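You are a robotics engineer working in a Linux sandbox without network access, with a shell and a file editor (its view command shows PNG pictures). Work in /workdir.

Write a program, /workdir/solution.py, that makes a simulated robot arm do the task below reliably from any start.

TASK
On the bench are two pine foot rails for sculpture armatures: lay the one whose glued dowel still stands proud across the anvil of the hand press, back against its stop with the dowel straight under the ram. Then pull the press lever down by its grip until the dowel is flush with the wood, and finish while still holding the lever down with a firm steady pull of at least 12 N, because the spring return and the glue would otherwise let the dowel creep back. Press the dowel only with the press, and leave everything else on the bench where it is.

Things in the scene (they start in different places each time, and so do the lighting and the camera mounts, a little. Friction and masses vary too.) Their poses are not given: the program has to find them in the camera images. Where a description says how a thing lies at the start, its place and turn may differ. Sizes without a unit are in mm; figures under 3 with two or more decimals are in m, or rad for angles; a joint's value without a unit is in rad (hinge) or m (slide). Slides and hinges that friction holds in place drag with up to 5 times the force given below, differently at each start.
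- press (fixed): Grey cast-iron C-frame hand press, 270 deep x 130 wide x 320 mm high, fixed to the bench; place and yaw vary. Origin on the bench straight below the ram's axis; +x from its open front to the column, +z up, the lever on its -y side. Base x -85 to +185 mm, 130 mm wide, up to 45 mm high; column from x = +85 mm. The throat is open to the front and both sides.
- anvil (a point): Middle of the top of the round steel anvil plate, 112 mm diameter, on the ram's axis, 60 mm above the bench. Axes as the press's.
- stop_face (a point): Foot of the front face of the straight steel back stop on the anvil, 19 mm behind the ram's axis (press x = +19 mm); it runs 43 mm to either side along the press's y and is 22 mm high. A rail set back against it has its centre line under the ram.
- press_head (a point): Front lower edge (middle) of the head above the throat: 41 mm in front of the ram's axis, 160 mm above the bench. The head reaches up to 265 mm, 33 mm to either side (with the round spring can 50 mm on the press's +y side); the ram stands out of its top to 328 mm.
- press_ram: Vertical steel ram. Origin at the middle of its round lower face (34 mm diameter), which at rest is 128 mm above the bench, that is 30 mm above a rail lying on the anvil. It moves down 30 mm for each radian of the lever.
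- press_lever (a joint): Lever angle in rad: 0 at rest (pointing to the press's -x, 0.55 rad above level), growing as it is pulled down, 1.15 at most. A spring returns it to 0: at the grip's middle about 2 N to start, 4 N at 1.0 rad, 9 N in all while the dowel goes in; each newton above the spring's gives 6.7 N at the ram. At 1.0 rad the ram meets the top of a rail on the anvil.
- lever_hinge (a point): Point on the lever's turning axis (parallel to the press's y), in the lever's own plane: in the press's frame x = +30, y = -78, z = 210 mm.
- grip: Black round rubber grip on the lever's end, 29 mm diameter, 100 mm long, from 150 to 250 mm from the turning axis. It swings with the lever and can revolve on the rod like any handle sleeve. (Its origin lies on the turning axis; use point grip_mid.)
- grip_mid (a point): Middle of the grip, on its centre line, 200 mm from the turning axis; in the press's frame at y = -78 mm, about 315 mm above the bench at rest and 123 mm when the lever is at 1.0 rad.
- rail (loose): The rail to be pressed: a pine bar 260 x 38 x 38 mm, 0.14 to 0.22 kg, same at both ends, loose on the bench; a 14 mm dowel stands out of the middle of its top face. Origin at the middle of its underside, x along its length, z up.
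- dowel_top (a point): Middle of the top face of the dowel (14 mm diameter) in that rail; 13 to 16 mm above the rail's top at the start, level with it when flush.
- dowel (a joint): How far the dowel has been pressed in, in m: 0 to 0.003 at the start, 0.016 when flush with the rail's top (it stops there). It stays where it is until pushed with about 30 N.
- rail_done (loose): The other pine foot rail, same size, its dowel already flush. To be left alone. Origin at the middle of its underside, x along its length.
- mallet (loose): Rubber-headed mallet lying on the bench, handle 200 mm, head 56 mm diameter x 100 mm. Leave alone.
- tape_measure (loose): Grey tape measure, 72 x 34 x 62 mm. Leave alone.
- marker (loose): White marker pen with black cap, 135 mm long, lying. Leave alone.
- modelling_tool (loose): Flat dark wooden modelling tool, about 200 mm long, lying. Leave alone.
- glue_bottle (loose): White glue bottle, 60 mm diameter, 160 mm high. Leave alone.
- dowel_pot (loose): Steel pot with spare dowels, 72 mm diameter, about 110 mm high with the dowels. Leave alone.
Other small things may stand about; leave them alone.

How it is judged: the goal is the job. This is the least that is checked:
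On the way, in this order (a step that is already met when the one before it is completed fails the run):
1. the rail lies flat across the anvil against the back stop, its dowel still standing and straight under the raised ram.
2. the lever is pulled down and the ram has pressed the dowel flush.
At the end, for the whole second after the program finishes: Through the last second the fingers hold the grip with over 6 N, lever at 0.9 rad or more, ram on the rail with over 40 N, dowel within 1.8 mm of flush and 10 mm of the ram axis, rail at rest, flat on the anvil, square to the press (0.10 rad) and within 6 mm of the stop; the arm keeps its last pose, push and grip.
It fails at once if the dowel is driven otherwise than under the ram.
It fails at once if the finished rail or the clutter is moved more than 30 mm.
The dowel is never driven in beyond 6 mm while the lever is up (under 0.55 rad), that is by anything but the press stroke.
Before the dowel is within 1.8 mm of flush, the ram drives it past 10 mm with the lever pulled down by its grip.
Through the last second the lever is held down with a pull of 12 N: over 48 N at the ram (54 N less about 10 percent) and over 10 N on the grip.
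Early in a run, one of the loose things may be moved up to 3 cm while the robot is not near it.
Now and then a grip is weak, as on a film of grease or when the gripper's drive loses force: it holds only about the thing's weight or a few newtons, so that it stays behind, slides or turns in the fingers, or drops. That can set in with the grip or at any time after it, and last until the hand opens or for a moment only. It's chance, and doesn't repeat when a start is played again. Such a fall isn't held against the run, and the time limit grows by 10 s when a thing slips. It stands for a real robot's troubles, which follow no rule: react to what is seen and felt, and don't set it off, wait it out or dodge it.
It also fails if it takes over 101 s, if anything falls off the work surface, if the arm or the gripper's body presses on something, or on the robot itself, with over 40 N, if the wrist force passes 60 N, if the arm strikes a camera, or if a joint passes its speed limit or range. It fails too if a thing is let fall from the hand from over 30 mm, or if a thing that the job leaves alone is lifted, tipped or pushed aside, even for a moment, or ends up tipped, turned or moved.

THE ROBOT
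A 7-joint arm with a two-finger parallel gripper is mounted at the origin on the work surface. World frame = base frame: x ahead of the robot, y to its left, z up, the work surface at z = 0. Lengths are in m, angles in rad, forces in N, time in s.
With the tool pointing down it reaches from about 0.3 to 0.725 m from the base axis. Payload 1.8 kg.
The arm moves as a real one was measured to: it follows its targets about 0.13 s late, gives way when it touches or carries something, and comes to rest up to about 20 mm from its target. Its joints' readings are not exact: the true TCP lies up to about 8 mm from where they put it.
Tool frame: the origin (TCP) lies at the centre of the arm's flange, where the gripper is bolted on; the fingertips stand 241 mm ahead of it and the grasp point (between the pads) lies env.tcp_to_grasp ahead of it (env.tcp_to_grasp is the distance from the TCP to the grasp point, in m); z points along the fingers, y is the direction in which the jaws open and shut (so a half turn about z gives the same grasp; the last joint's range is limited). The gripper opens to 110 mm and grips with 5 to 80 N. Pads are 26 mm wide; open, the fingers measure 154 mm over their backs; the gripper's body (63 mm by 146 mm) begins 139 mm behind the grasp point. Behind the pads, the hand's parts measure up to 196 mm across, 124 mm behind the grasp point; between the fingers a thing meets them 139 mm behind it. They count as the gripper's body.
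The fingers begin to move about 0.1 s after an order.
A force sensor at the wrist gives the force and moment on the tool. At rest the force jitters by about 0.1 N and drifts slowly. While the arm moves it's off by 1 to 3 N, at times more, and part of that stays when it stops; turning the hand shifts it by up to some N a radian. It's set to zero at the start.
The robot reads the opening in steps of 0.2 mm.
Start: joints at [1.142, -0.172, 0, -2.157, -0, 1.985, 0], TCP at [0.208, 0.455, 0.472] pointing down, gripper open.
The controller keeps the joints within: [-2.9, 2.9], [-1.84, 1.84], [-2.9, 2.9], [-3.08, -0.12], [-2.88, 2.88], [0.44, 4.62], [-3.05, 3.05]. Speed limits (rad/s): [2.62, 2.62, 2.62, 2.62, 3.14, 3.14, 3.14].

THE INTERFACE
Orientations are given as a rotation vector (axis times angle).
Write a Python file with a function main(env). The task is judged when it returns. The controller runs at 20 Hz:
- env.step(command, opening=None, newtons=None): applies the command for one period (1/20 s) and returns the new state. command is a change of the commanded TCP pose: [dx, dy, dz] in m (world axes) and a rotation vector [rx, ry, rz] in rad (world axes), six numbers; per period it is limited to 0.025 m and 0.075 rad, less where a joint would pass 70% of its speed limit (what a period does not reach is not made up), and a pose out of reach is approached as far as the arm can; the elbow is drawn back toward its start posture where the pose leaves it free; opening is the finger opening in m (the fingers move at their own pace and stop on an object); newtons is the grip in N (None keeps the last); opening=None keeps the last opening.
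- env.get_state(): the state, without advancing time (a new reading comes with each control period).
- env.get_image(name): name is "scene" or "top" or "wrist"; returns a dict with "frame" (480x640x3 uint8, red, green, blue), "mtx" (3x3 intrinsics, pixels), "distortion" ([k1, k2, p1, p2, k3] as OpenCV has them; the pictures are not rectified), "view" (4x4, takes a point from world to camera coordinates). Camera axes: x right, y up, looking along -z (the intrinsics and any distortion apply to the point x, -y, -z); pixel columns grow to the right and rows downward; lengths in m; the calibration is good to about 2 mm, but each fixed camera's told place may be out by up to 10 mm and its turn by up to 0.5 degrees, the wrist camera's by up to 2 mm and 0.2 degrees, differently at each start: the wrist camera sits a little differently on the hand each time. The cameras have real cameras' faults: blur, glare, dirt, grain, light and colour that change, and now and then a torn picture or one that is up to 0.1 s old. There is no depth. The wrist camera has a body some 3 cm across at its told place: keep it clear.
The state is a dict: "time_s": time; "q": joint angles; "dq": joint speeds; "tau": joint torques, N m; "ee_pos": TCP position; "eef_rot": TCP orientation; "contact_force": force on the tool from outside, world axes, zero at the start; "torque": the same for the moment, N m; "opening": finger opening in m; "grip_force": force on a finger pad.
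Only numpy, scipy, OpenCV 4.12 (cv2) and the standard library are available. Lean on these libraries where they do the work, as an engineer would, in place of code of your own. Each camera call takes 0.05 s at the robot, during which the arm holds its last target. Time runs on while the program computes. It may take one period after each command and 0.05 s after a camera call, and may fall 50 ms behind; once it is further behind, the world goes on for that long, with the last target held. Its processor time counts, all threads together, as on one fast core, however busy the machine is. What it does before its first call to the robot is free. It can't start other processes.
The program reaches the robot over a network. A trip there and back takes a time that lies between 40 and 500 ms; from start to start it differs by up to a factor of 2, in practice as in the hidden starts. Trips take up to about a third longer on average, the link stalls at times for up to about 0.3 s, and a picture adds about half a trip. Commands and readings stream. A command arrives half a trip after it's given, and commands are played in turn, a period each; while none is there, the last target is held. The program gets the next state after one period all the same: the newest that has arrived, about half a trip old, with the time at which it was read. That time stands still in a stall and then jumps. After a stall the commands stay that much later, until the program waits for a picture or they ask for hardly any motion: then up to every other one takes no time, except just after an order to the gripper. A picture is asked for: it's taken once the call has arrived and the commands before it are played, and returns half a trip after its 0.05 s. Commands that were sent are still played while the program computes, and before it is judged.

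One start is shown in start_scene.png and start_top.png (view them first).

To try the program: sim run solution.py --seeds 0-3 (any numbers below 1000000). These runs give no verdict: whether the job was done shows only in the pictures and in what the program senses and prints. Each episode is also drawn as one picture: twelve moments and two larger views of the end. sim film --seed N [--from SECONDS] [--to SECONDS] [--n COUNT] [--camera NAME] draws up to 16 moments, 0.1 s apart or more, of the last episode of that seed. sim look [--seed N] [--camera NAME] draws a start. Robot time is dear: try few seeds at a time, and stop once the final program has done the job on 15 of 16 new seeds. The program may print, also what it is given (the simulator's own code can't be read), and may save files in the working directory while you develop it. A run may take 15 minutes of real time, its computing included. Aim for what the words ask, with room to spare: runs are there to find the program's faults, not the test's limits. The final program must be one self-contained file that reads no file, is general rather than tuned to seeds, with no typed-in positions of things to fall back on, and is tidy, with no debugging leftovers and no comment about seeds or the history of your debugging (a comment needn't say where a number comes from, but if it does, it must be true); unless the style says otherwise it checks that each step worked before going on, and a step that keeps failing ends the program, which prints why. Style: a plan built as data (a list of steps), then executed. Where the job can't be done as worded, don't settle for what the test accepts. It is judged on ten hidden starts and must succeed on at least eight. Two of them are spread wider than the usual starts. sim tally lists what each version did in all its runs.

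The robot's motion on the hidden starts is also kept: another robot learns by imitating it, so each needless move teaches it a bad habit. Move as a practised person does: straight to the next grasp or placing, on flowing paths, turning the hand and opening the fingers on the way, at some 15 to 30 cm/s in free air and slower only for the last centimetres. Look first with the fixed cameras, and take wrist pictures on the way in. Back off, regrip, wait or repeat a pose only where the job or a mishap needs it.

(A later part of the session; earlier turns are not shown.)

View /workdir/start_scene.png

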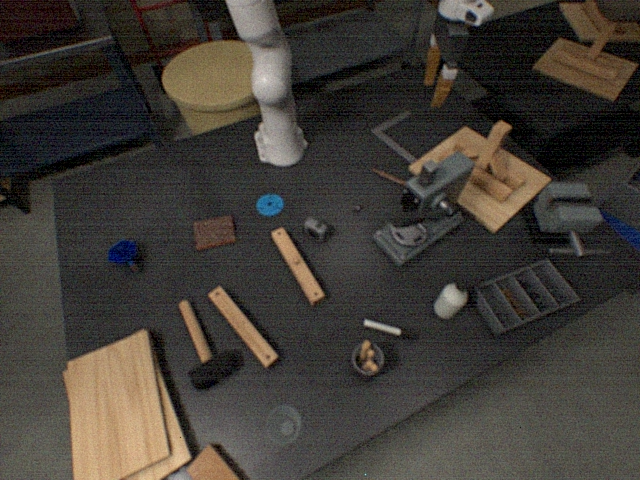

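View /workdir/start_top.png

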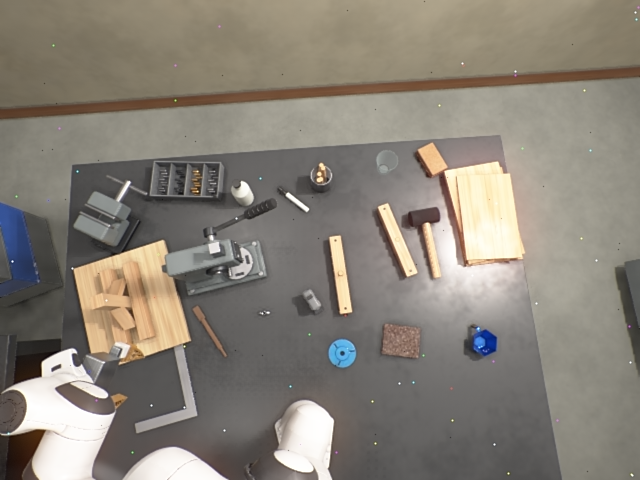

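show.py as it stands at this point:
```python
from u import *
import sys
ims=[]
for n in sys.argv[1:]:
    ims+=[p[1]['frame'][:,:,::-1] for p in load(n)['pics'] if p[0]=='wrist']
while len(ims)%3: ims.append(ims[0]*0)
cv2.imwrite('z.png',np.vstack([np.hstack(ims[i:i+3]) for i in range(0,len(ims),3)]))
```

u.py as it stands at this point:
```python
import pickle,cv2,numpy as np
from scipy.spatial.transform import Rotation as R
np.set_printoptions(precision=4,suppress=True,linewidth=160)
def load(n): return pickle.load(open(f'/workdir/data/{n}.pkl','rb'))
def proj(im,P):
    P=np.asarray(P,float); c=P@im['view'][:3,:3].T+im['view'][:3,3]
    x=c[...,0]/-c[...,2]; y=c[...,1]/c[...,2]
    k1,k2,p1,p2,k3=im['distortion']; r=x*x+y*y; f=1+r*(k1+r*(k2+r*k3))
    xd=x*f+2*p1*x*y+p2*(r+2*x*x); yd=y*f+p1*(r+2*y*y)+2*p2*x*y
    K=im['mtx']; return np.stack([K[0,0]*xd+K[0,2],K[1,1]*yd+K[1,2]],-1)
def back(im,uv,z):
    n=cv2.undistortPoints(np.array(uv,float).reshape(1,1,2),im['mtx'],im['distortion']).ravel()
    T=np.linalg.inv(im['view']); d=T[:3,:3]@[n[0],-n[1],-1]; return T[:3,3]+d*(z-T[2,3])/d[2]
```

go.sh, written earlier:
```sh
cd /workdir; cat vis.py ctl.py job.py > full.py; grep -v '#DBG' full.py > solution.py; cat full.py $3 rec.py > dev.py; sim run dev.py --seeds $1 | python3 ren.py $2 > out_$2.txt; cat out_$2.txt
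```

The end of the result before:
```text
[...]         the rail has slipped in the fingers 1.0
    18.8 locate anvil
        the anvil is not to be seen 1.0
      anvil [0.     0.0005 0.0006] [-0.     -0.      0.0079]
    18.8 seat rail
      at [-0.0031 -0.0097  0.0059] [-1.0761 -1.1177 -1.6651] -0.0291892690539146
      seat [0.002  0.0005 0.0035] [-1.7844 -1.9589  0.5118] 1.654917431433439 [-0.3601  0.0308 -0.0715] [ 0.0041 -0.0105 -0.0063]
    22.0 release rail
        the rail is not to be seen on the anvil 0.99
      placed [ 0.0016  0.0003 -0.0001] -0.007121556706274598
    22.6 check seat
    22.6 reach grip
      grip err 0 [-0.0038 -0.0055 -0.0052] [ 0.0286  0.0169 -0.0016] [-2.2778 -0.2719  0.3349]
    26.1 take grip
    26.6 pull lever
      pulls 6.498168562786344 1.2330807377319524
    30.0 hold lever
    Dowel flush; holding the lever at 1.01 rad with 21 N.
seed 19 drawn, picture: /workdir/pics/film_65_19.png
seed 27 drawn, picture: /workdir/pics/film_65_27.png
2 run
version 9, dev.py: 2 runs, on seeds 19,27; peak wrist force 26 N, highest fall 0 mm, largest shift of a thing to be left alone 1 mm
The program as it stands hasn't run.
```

```bash
cd /workdir && cat > weak.py <<'E'

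# dev only: emulate weak grips.  FAULTS: (step name, periods after its start, kind)
_cur = dict(name=None, n=0)
def _wrap(step):
    def act(job):
        _cur.update(name=step.name, n=0)
        return step.action(job)
    return step._replace(action=act)
PLAN = [_wrap(s) for s in PLAN]
class _Weak:
    verbose = 1
    def __init__(s, env): s.env=env; s.tcp_to_grasp=env.tcp_to_grasp; s.todo=list(FAULTS); s.left=0; s.get_state=env.get_state; s.get_image=env.get_image
    def step(s, c, **k):
        _cur['n'] += 1
        if s.todo and s.todo[0][0]==_cur['name'] and _cur['n']>=s.todo[0][1]:
            f=s.todo.pop(0); print('   FAULT', f)
            k=dict(k, newtons=5)
            if f[2]: k['opening']=f[2]; s.left=f[3]
        elif s.left:
            s.left-=1
            if not s.left and 'opening' not in k: k=dict(k, opening=0.0, newtons=75)
        return s.env.step(c, **k)
_m0 = main
def main(env): _m0(_Weak(env))
E
(echo "FAULTS=[('carry rail',1,0),('pull lever',1,0)]"; cat weak.py) > ex.py; bash go.sh 104 h ex.py
(echo "FAULTS=[('carry rail',28,0.044,6),('pull lever',25,0.033,8)]"; cat weak.py) > ex.py; bash go.sh 105 h ex.py;  sim tally | tail -3
```

```text
seed 104: ran (38.38 s, 0.56 s of it while the program computed)
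  peaks (forces smoothed over 0.04 s; joint_speed as a share of its limit): {'wrist_N': 26.2, 'joint_speed': 0.49}
  printed:
    0.0 survey
    0.0 find clutter
      tape [ 0.3594 -0.0658] 0.8354108035564423
    0.0 reach rail
    4.9 locate rail
        the rail is not where it was seen 1.0
      rail [-0.0095 -0.0205  0.0036] -0.011558249695629212
    5.2 locate others
    5.2 check dowel
      flushness 0.15716484
    5.2 choose grasp
      grasp [0] 0.24905590825025284 0.005
      finger room 0.07846163881926486
    5.2 grasp rail
      grasp err [-0.0014 -0.0017 -0.0042] [0.0026 0.0015 0.0024] [-0.8743 -0.6861  0.2817]
    7.6 carry rail
       FAULT ('carry rail', 1, 0)
      held [-0.0941  0.      0.0368] [-0.0129 -0.0003 -0.0294] [-0.      0.2656 -0.0032]
        the rail has slipped in the fingers 0.74
      held [-0.0922  0.0001  0.0384] [-0.0029 -0.     -0.0097] [-0.      0.0247  0.0011]
        the rail has slipped in the fingers 0.42
      held [-0.0922  0.0001  0.0381] [-0.0026 -0.     -0.0088] [-0.      0.0175  0.0005]
        the rail has slipped in the fingers 0.41
    Setback at 'carry rail': the rail has turned in the fingers.
    13.4 reach rail
    14.3 locate rail
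        the rail is not where it was seen 1.0
      rail [-0.0032 -0.0001  0.0009] 0.009207226273274954
    14.7 locate others
    14.7 check dowel
      flushness 0.19240406
    14.7 choose grasp
      grasp [0] 0.036374205765289554 0.005
      finger room 0.04421347656422783
    14.7 grasp rail
      grasp err [ 0.0008  0.0007 -0.0048] [-0.0012  0.0017  0.0071] [-0.2188 -0.3969  0.0188]
    17.3 carry rail
      minload 0.08318060046076074
    18.7 check hold
      held [-0.0963  0.0001  0.034 ] [-0.0001 -0.0005 -0.0032] [-0.      0.0113 -0.0052]
        the rail has slipped in the fingers 0.99
    19.1 locate anvil
        the anvil is not to be seen 0.94
      anvil [ 0.0023 -0.0114  0.0032] [ 0.     -0.     -0.0151]
    19.1 seat rail
      at [-0.0018 -0.0096  0.0034] [-0.3472 -0.1336 -1.7307] -0.2153124143743672
      seat [-0.0019  0.0001 -0.0011] [-2.1996 -1.536   1.5706] 2.0549490608061896 [-0.4287  0.04   -0.1759] [ 0.0004  0.0068 -0.0025]
    21.5 release rail
        the rail is not to be seen on the anvil 1.0
      placed [-0.0011 -0.0008 -0.0014] -0.020663006394747843
    22.4 check seat
    22.4 reach grip
      grip err 0.15 [-0.0015 -0.0101 -0.0046] [-0.0086  0.0139  0.0016] [-2.1816 -0.1706 -0.5835]
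    25.7 take grip
    26.3 pull lever
       FAULT ('pull lever', 1, 0)
       27.41 s 0.576 a 0.355 [-1.8  2.2  4.4] [-0.01  0.01 -0.02] 0.027635999999999997 5
       27.71 s 0.756 a 0.535 [ 1.5 -0.1  3.8] [-0.01  0.   -0.01] 0.027635999999999997 5
       27.99 s 0.936 a 0.651 [0.5 1.2 8.5] [ 0.05 -0.02 -0.01] 0.027635999999999997 5
       28.31 s 1.113 a 0.784 [-1.  -3.8  6.8] [ 0.11 -0.06 -0.01] 0.02726 5
       28.60 s 1.195 a 0.988 [ 0.4 -7.7  5. ] [-0.01 -0.04 -0.02] 0.027447999999999997 5
       28.89 s 1.220 a 1.098 [ 1.1 -8.9  5.8] [-0.13 -0.02 -0.03] 0.027635999999999997 5
    Setback at 'pull lever': the grip has slipped.
    32.8 take grip
    33.3 pull lever
       34.46 s 0.576 a 0.362 [0.1 7.8 3.6] [-0.02  0.04 -0.02] 0.02538 75
       34.74 s 0.756 a 0.534 [-0.5  5.6  4.4] [-0.01  0.03 -0.01] 0.02538 75
       35.06 s 0.936 a 0.700 [1.6 3.1 4. ] [ 0.01  0.01 -0.  ] 0.02538 75
       35.35 s 1.113 a 0.834 [1.6 3.4 6.9] [ 0.05 -0.01  0.  ] 0.02538 75
       35.67 s 1.195 a 1.002 [ 1.3  6.  10.4] [-0.01  0.   -0.  ] 0.02538 75
       35.95 s 1.216 a 1.036 [ 1.9  9.6 19.5] [-0.04  0.01 -0.01] 0.02538 75
      pulls 6.58882021515831 1.2194677436531738
    36.1 hold lever
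    Dowel flush; holding the lever at 1.04 rad with 23 N.
seed 104 drawn, picture: /workdir/pics/film_66_104.png
1 run
seed 105: ran (17.88 s, 1.07 s of it while the program computed)
  peaks (forces smoothed over 0.04 s; joint_speed as a share of its limit): {'wrist_N': 3.33, 'joint_speed': 0.29}
  printed:
    0.0 survey
    0.0 find clutter
      tape [ 0.3946 -0.0578] 0.7902888655662537
    0.0 reach rail
    5.8 locate rail
        the rail is not where it was seen 1.0
      rail [0.0113 0.0148 0.0056] -0.01006386805032814
    6.2 locate others
    6.2 check dowel
      flushness 0.1483111
    6.2 choose grasp
      grasp [0] 0.35501104532653016 0.005
      finger room 0.12535676287881914
    6.2 grasp rail
      grasp err [-0.0016  0.0014 -0.0044] [-0.0001  0.0051  0.0005] [ 0.3828 -1.6482  0.2852]
    8.5 carry rail
       FAULT ('carry rail', 28, 0.044, 6)
    Setback at 'carry rail': the rail has dropped.
    11.7 reach rail
    12.4 locate rail
        the rail is not where it was seen 0.72
        the rail is not where it was seen 0.71
        the rail is not where it was seen 0.72
      rail [-0.0053 -0.0069  0.0007] 0.30154446592756345
    13.7 locate others
      other 0.7906976744186046 [ 0.019  -0.008   0.0038]
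    13.7 check dowel
      flushness 1.0248835
    Setback at 'check dowel': no dowel stands on this rail.
    13.7 reach rail
    14.9 locate rail
        the rail is not where it was seen 0.97
      rail [ 0.0055 -0.0082  0.0032] -0.034249643067179376
    15.2 locate others
      other 0.9722222222222222 [-0.0218 -0.0009 -0.003 ]
    15.2 check dowel
      flushness 8.318423
    Setback at 'check dowel': no dowel stands on this rail.
    15.2 reach rail
    16.0 locate rail
        the rail is not where it was seen 0.89
      rail [-0.0218 -0.0006 -0.0025] -0.0006039352043256249
    16.4 locate others
      other 0.8888888888888888 [-0.      0.0004  0.0006]
    16.4 check dowel
      flushness 8.580286
    Giving up at 'check dowel': no dowel stands on this rail.
seed 105 drawn, picture: /workdir/pics/film_67_105.png
1 run
version 10, dev.py: 1 runs, on seeds 104; peak wrist force 26 N, highest fall 0 mm, largest shift of a thing to be left alone 0 mm
version 11, dev.py: 1 runs, on seeds 105; peak wrist force 3 N, highest fall 27 mm, largest shift of a thing to be left alone 6 mm
The program as it stands hasn't run.
```

View /workdir/pics/film_67_105.png

```bash
cd /workdir && python3 show.py h105; sim film --seed 105 --from 9.5 --to 12.5 --n 16
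```

View /workdir/z.png

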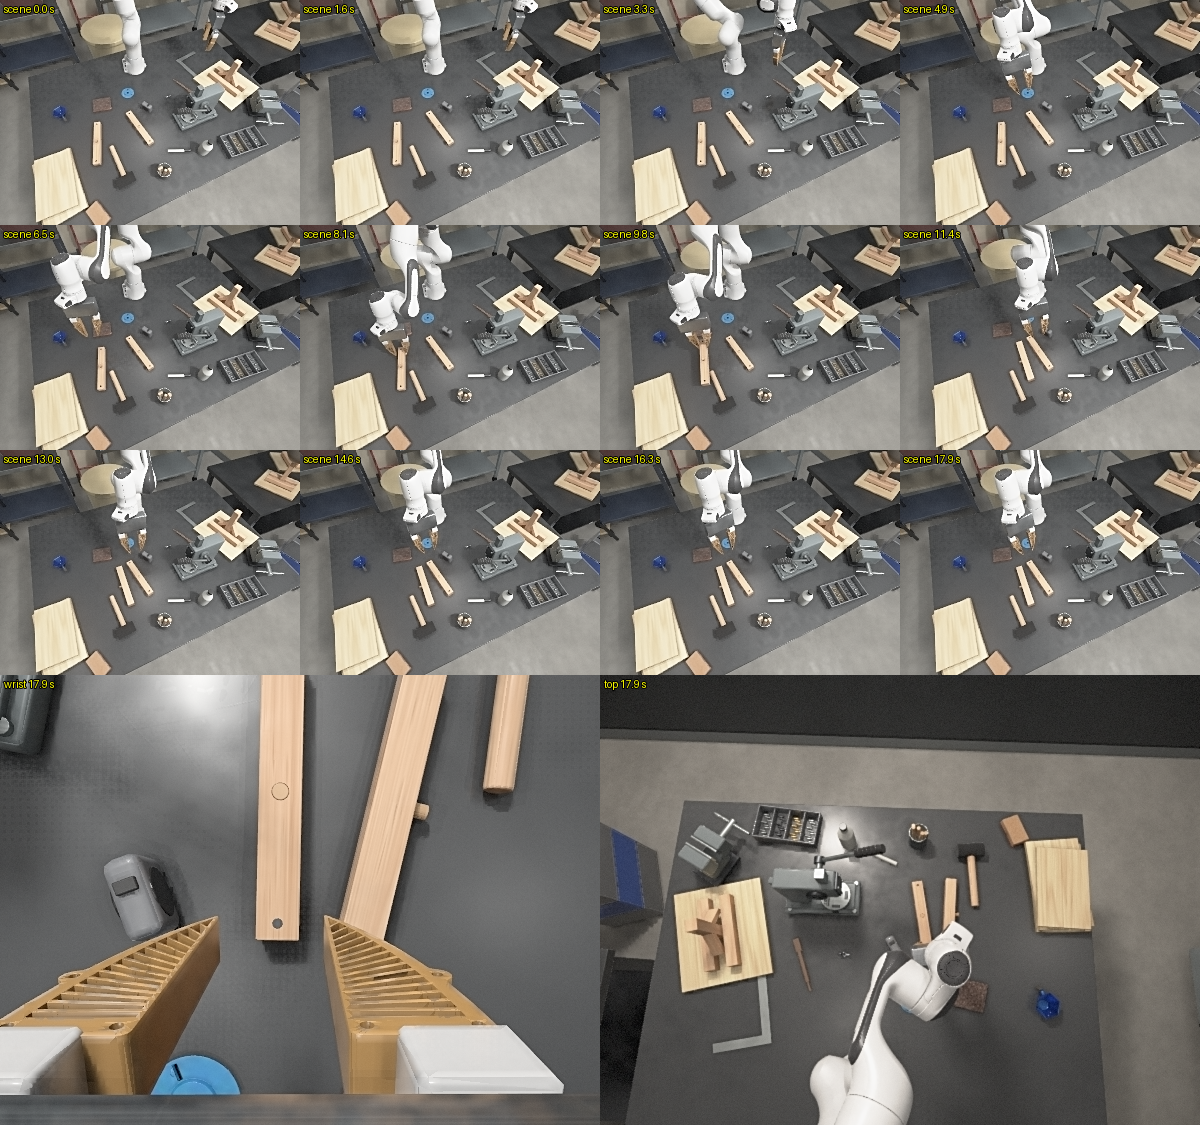

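```text
picture: /workdir/pics/part_25_105.png
```

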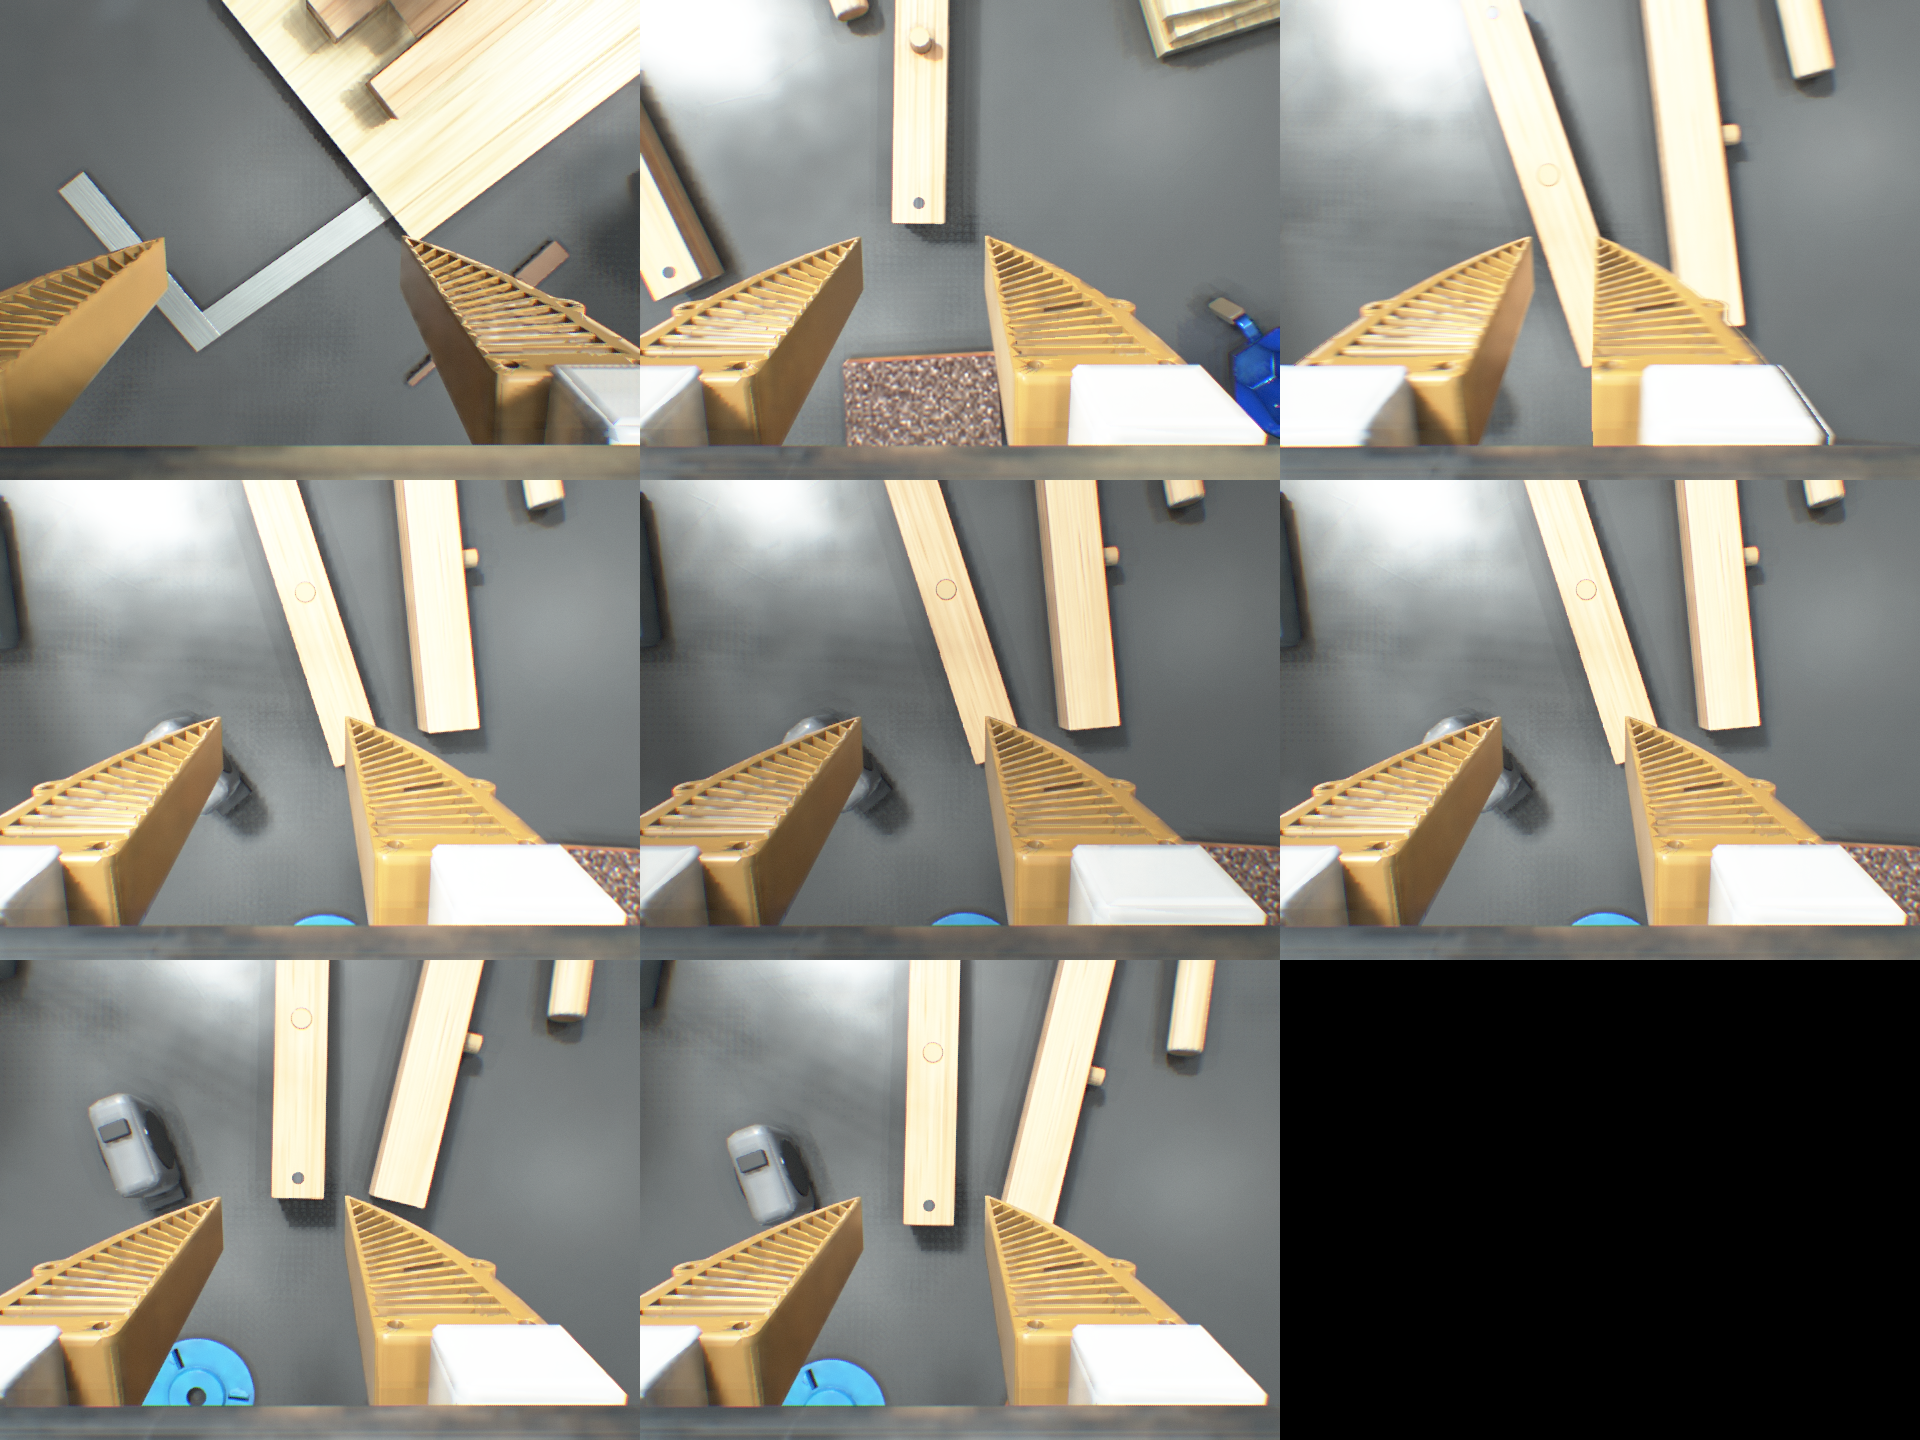

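View /workdir/pics/part_25_105.png

```bash
cd /workdir && cat lg.py; python3 - <<'E'
from u import *
from full import *
for n,t0,t1 in (('h104',7.6,11),('h104',17.3,18.9),('f27',16.3,18.4),('h105',8.5,11.7)):
    print(n)
    for c,k,s in load(n)['log'][::2]:
        if t0<s['time_s']<t1:
            H=pose(s['ee_pos'],s['eef_rot'])@pose((0,0,.2224)); m=s['torque']-2.07*np.cross(H[:3,2],(0,0,-1))
            print('%.2f'%s['time_s'],H[:3,3].round(3),(m@H[:3,:3]).round(2),(np.array(s['contact_force'])@H[:3,:3]).round(1),round(s['opening'],4),round(s['grip_force']))
E
```

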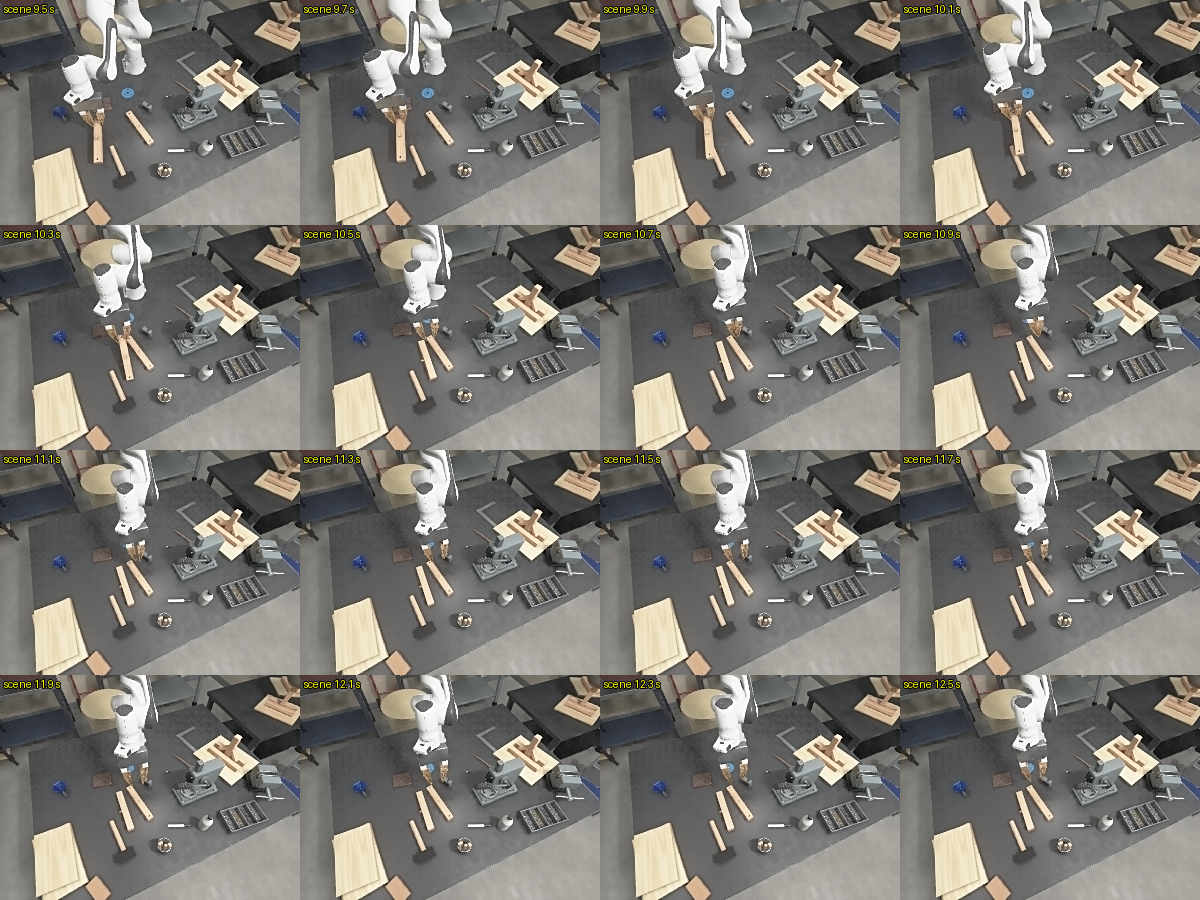

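```text
from u import *
import sys
d=load(sys.argv[1]); a,b=float(sys.argv[2]),float(sys.argv[3]); st=int(sys.argv[4])
p=d['s0']['ee_pos'].copy(); r=R.from_rotvec(d['s0']['eef_rot'])
np.set_printoptions(precision=3)
for i,(c,k,s) in enumerate(d['log']):
    p=p+c[:3]; r=R.from_rotvec(c[3:])*r
    if a<=s['time_s']<=b and (i%st==0 or k):
        m=R.from_rotvec(s['eef_rot']); g=s['ee_pos']+m.apply([0,0,.2224]); gc=p+r.apply([0,0,.2224])
        print('%.2f'%s['time_s'],(gc*1000).round(0),(g*1000).round(1),(m*r.inv()).as_rotvec(),'F',s['contact_force'].round(1),'M',m.inv().apply(s['torque']).round(2),'%.1f %.0f'%(s['opening']*1000,s['grip_force']),k or '')
h104
7.66 [ 0.407 -0.222  0.034] [ 0.12 -0.02  0.  ] [-0.5  0.6  0.4] 0.0355 75
7.74 [ 0.407 -0.222  0.035] [ 0.09 -0.05 -0.  ] [-0.6  0.6  0.3] 0.0355 75
7.85 [ 0.407 -0.222  0.035] [ 0.02 -0.05  0.02] [-0.6  0.4  0.8] 0.0376 5
7.92 [ 0.407 -0.222  0.035] [ 0.09 -0.05 -0.01] [-0.3  0.4  0.8] 0.0376 5
7.92 [ 0.407 -0.222  0.035] [ 0.09 -0.05 -0.01] [-0.3  0.4  0.8] 0.0376 5
8.15 [ 0.406 -0.226  0.039] [ 0.09 -0.17 -0.01] [-0.4  0.8  1.2] 0.0376 5
8.27 [ 0.408 -0.228  0.048] [ 0.03 -0.12  0.01] [-1.4  0.7  0.7] 0.0376 5
8.36 [ 0.408 -0.229  0.056] [ 0.01 -0.22  0.02] [-2.1  0.6  2.7] 0.0376 5
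8.46 [ 0.408 -0.228  0.069] [ 0.06 -0.19 -0.  ] [-0.8  1.5  2.4] 0.0376 5
8.57 [ 0.41  -0.228  0.087] [ 0.01 -0.13 -0.  ] [ 0.4  0.5 -0.4] 0.0376 5
8.62 [ 0.411 -0.227  0.095] [-0.1  -0.13  0.02] [-0.3  1.6  0.1] 0.0376 5
8.74 [ 0.414 -0.221  0.109] [-0.24 -0.21  0.02] [-0.5  1.8 -0.3] 0.0376 5
8.85 [ 0.419 -0.206  0.115] [-0.18 -0.17  0.01] [-1.3  3.3  0.9] 0.0376 5
8.97 [ 0.426 -0.182  0.117] [-0.04 -0.17  0.01] [-0.9  0.1  0.2] 0.0376 5
9.05 [ 0.431 -0.164  0.117] [-0.01 -0.16  0.01] [0.1 1.2 2.4] 0.0376 5
9.16 [ 0.438 -0.14   0.116] [ 0.   -0.11  0.02] [-0.1  2.3 -0.2] 0.0376 5
9.27 [ 0.444 -0.117  0.117] [-0.03 -0.03  0.03] [ 1.6 -0.7 -0. ] 0.0376 5
9.34 [ 0.448 -0.101  0.117] [-0.02 -0.07  0.03] [-0.1 -0.2 -0.5] 0.0376 5
10.61 [0.466 0.008 0.122] [ 0.05 -0.19  0.02] [-0.9  0.6  1.1] 0.0376 5
10.71 [0.466 0.008 0.122] [ 0.05 -0.22  0.  ] [-0.7  0.6  1. ] 0.0376 5
10.82 [0.466 0.007 0.122] [ 0.08 -0.18  0.  ] [-0.8  0.4  0.9] 0.0374 10
10.93 [0.466 0.007 0.121] [ 0.08 -0.08 -0.01] [-0.1  1.  -0.3] 0.0374 10
h104
17.37 [0.467 0.004 0.036] [ 0.1 -0.   0. ] [-0.4  0.7 -0.3] 0.0355 75
17.48 [0.467 0.004 0.036] [ 0.09 -0.04  0.01] [-0.4  0.5 -0.1] 0.0355 75
17.57 [0.467 0.004 0.036] [ 0.08 -0.03  0.01] [-0.4  0.6 -0.2] 0.0355 75
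17.58 [0.467 0.004 0.036] [ 0.11 -0.03  0.  ] [-0.3  0.6 -0.2] 0.0355 75
17.77 [0.468 0.004 0.037] [ 0.04 -0.2   0.02] [-1.   0.4  1.4] 0.0355 75
17.87 [0.468 0.003 0.038] [ 0.11 -0.33  0.01] [-1.5  0.4  2.6] 0.0355 75
17.98 [0.469 0.002 0.046] [ 0.05 -0.36  0.03] [-1.8  0.1  2.4] 0.0355 75
18.07 [0.472 0.    0.062] [ 0.05 -0.29  0.02] [-0.3  1.8  3.2] 0.0355 75
18.18 [ 0.475 -0.001  0.084] [ 0.03 -0.17  0.01] [-2.3  1.   1.7] 0.0355 75
18.27 [0.477 0.001 0.102] [-0.08 -0.16  0.02] [-0.5  1.3 -0.3] 0.0355 75
18.34 [0.478 0.004 0.113] [-0.12 -0.18  0.02] [-0.2  1.6 -0.2] 0.0355 75
18.48 [0.48  0.018 0.122] [-0.01 -0.22  0.  ] [-0.3  2.6 -0.2] 0.0355 75
18.57 [0.48  0.029 0.123] [ 0.13 -0.27 -0.  ] [-0.4  1.7  2.1] 0.0355 75
18.68 [0.48  0.042 0.122] [ 0.19 -0.34  0.01] [-0.5 -0.6  1.4] 0.0355 75
f27
16.41 [ 0.438 -0.256  0.035] [ 0.04 -0.13 -0.02] [-1.5  0.4 -2. ] 0.0355 75
16.49 [ 0.438 -0.256  0.035] [ 0.04 -0.16 -0.02] [-1.5  0.4 -2.2] 0.0355 75
16.57 [ 0.438 -0.256  0.035] [ 0.06 -0.18 -0.  ] [-1.5  0.3 -2.3] 0.0355 75
16.70 [ 0.439 -0.256  0.035] [-0.02 -0.22  0.  ] [-1.7  0.7 -0. ] 0.0355 75
16.78 [ 0.439 -0.256  0.035] [ 0.06 -0.34  0.01] [-2.  -0.3  1.1] 0.0355 75
16.89 [ 0.441 -0.256  0.038] [-0.   -0.4   0.01] [-1.9  0.2  2.3] 0.0355 75
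17.00 [ 0.444 -0.256  0.048] [ 0.01 -0.41  0.  ] [-1.6  0.5  3.5] 0.0355 75
17.09 [ 0.447 -0.257  0.065] [-0.02 -0.33  0.01] [-2.   1.2  0.6] 0.0355 75
17.18 [ 0.45  -0.257  0.084] [-0.04 -0.2   0.01] [-0.2  1.2  0.6] 0.0355 75
17.29 [ 0.451 -0.256  0.103] [-0.13 -0.23  0.  ] [-0.5 -0.1 -0.3] 0.0355 75
17.38 [ 0.45  -0.251  0.113] [-0.26 -0.23  0.02] [-1.5  2.  -1.3] 0.0355 75
17.51 [ 0.445 -0.233  0.117] [-0.19 -0.31  0.02] [-0.7  1.2  1.4] 0.0355 75
17.61 [ 0.438 -0.212  0.117] [-0.08 -0.34  0.02] [0.6 1.3 0.5] 0.0355 75
17.69 [ 0.432 -0.192  0.117] [-0.01 -0.34  0.01] [-2.2  0.7  0.4] 0.0355 75
17.79 [ 0.426 -0.168  0.117] [ 0.01 -0.31  0.02] [-2.3  0.7  0.4] 0.0355 75
17.89 [ 0.419 -0.146  0.117] [ 0.05 -0.31  0.01] [-1.7  0.7  1.6] 0.0355 75
18.00 [ 0.412 -0.126  0.118] [ 0.1  -0.32 -0.01] [-1.5  0.3  2.6] 0.0355 75
18.07 [ 0.408 -0.115  0.119] [ 0.11 -0.32  0.02] [-0.3  1.5  2.7] 0.0355 75
18.07 [ 0.408 -0.115  0.119] [ 0.11 -0.32  0.02] [-0.3  1.5  2.7] 0.0355 75
18.27 [ 0.398 -0.093  0.12 ] [ 0.16 -0.35  0.03] [-2.   0.3  1.3] 0.0355 75
h105
8.54 [ 0.426 -0.388  0.034] [-0.08 -0.2   0.23] [ 0.5  0.9 -0.1] 0.0355 75
8.63 [ 0.427 -0.388  0.034] [ 0.02 -0.24  0.01] [ 1.   0.9 -2. ] 0.0357 75
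8.75 [ 0.427 -0.389  0.034] [ 0.03 -0.33  0.02] [ 1.   1.6 -2.3] 0.0357 75
8.86 [ 0.428 -0.389  0.034] [-0.02 -0.38  0.04] [ 0.9  1.1 -2.8] 0.0357 75
8.95 [ 0.428 -0.39   0.034] [ 0.14 -0.22  0.03] [1.2 0.6 0.5] 0.0357 75
9.02 [ 0.427 -0.39   0.034] [ 0.14 -0.31  0.02] [0.6 1.  2. ] 0.0357 75
9.14 [ 0.426 -0.393  0.039] [ 0.02 -0.38  0.02] [-0.3  1.9  3.6] 0.0357 75
9.25 [ 0.427 -0.393  0.053] [ 0.1  -0.36  0.03] [-0.1  1.3  3.3] 0.0357 75
9.33 [ 0.429 -0.393  0.069] [ 0.08 -0.28  0.02] [1.6 1.4 2.8] 0.0357 75
9.41 [ 0.43  -0.393  0.085] [ 0.08 -0.2   0.03] [ 2.8 -0.1  0.6] 0.0357 75
9.55 [ 0.431 -0.389  0.111] [-0.13 -0.26  0.04] [1.  2.8 0.6] 0.0357 75
9.66 [ 0.433 -0.379  0.123] [-0.17 -0.23  0.07] [1.2 3.5 2. ] 0.0357 75
9.70 [ 0.434 -0.373  0.126] [-0.13 -0.23  0.07] [2.3 1.7 0.9] 0.0357 75
9.85 [ 0.439 -0.342  0.133] [ 0.05 -0.28  0.04] [1.4 1.  0.7] 0.0357 75
9.95 [ 0.442 -0.319  0.137] [ 0.06 -0.29  0.05] [1.2 2.3 1. ] 0.0357 75
10.06 [ 0.445 -0.295  0.141] [ 0.08 -0.28  0.05] [1.5 1.2 1.1] 0.0357 75
10.15 [ 0.447 -0.275  0.145] [ 0.1  -0.13  0.02] [1.2 0.5 0.3] 0.0376 4
10.24 [ 0.449 -0.255  0.149] [ 0.04 -0.12  0.05] [0.2 1.6 1.1] 0.0376 5
10.35 [ 0.452 -0.232  0.153] [ 0.07 -0.    0.05] [ 1.2  1.6 -1.2] 0.0432 0
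10.81 [ 0.455 -0.144  0.155] [ 0.31 -0.04  0.02] [1.  0.  0.4] 0.0006 0
10.95 [ 0.453 -0.143  0.155] [ 0.08 -0.04  0.05] [ 0.7  1.3 -0.3] 0.0004 0
11.05 [ 0.453 -0.144  0.155] [ 0.09 -0.02  0.03] [ 0.9  1.2 -0. ] 0.0009 0
11.10 [ 0.453 -0.144  0.155] [ 0.06 -0.03  0.05] [ 0.9  1.1 -0.2] 0.012 0
11.12 [ 0.453 -0.144  0.155] [ 0.07 -0.03  0.03] [ 0.9  1.1 -0.1] 0.0203 0
11.12 [ 0.453 -0.144  0.155] [ 0.07 -0.03  0.03] [ 0.9  1.1 -0.1] 0.0203 0
11.44 [ 0.453 -0.145  0.155] [ 0.07 -0.01  0.03] [ 1.   1.4 -0.3] 0.0579 0
11.53 [ 0.453 -0.145  0.155] [ 0.07 -0.02  0.04] [ 1.1  1.4 -0.2] 0.0579 0
11.60 [ 0.453 -0.145  0.155] [ 0.07 -0.03  0.06] [ 1.2  1.2 -0.3] 0.0579 0
```

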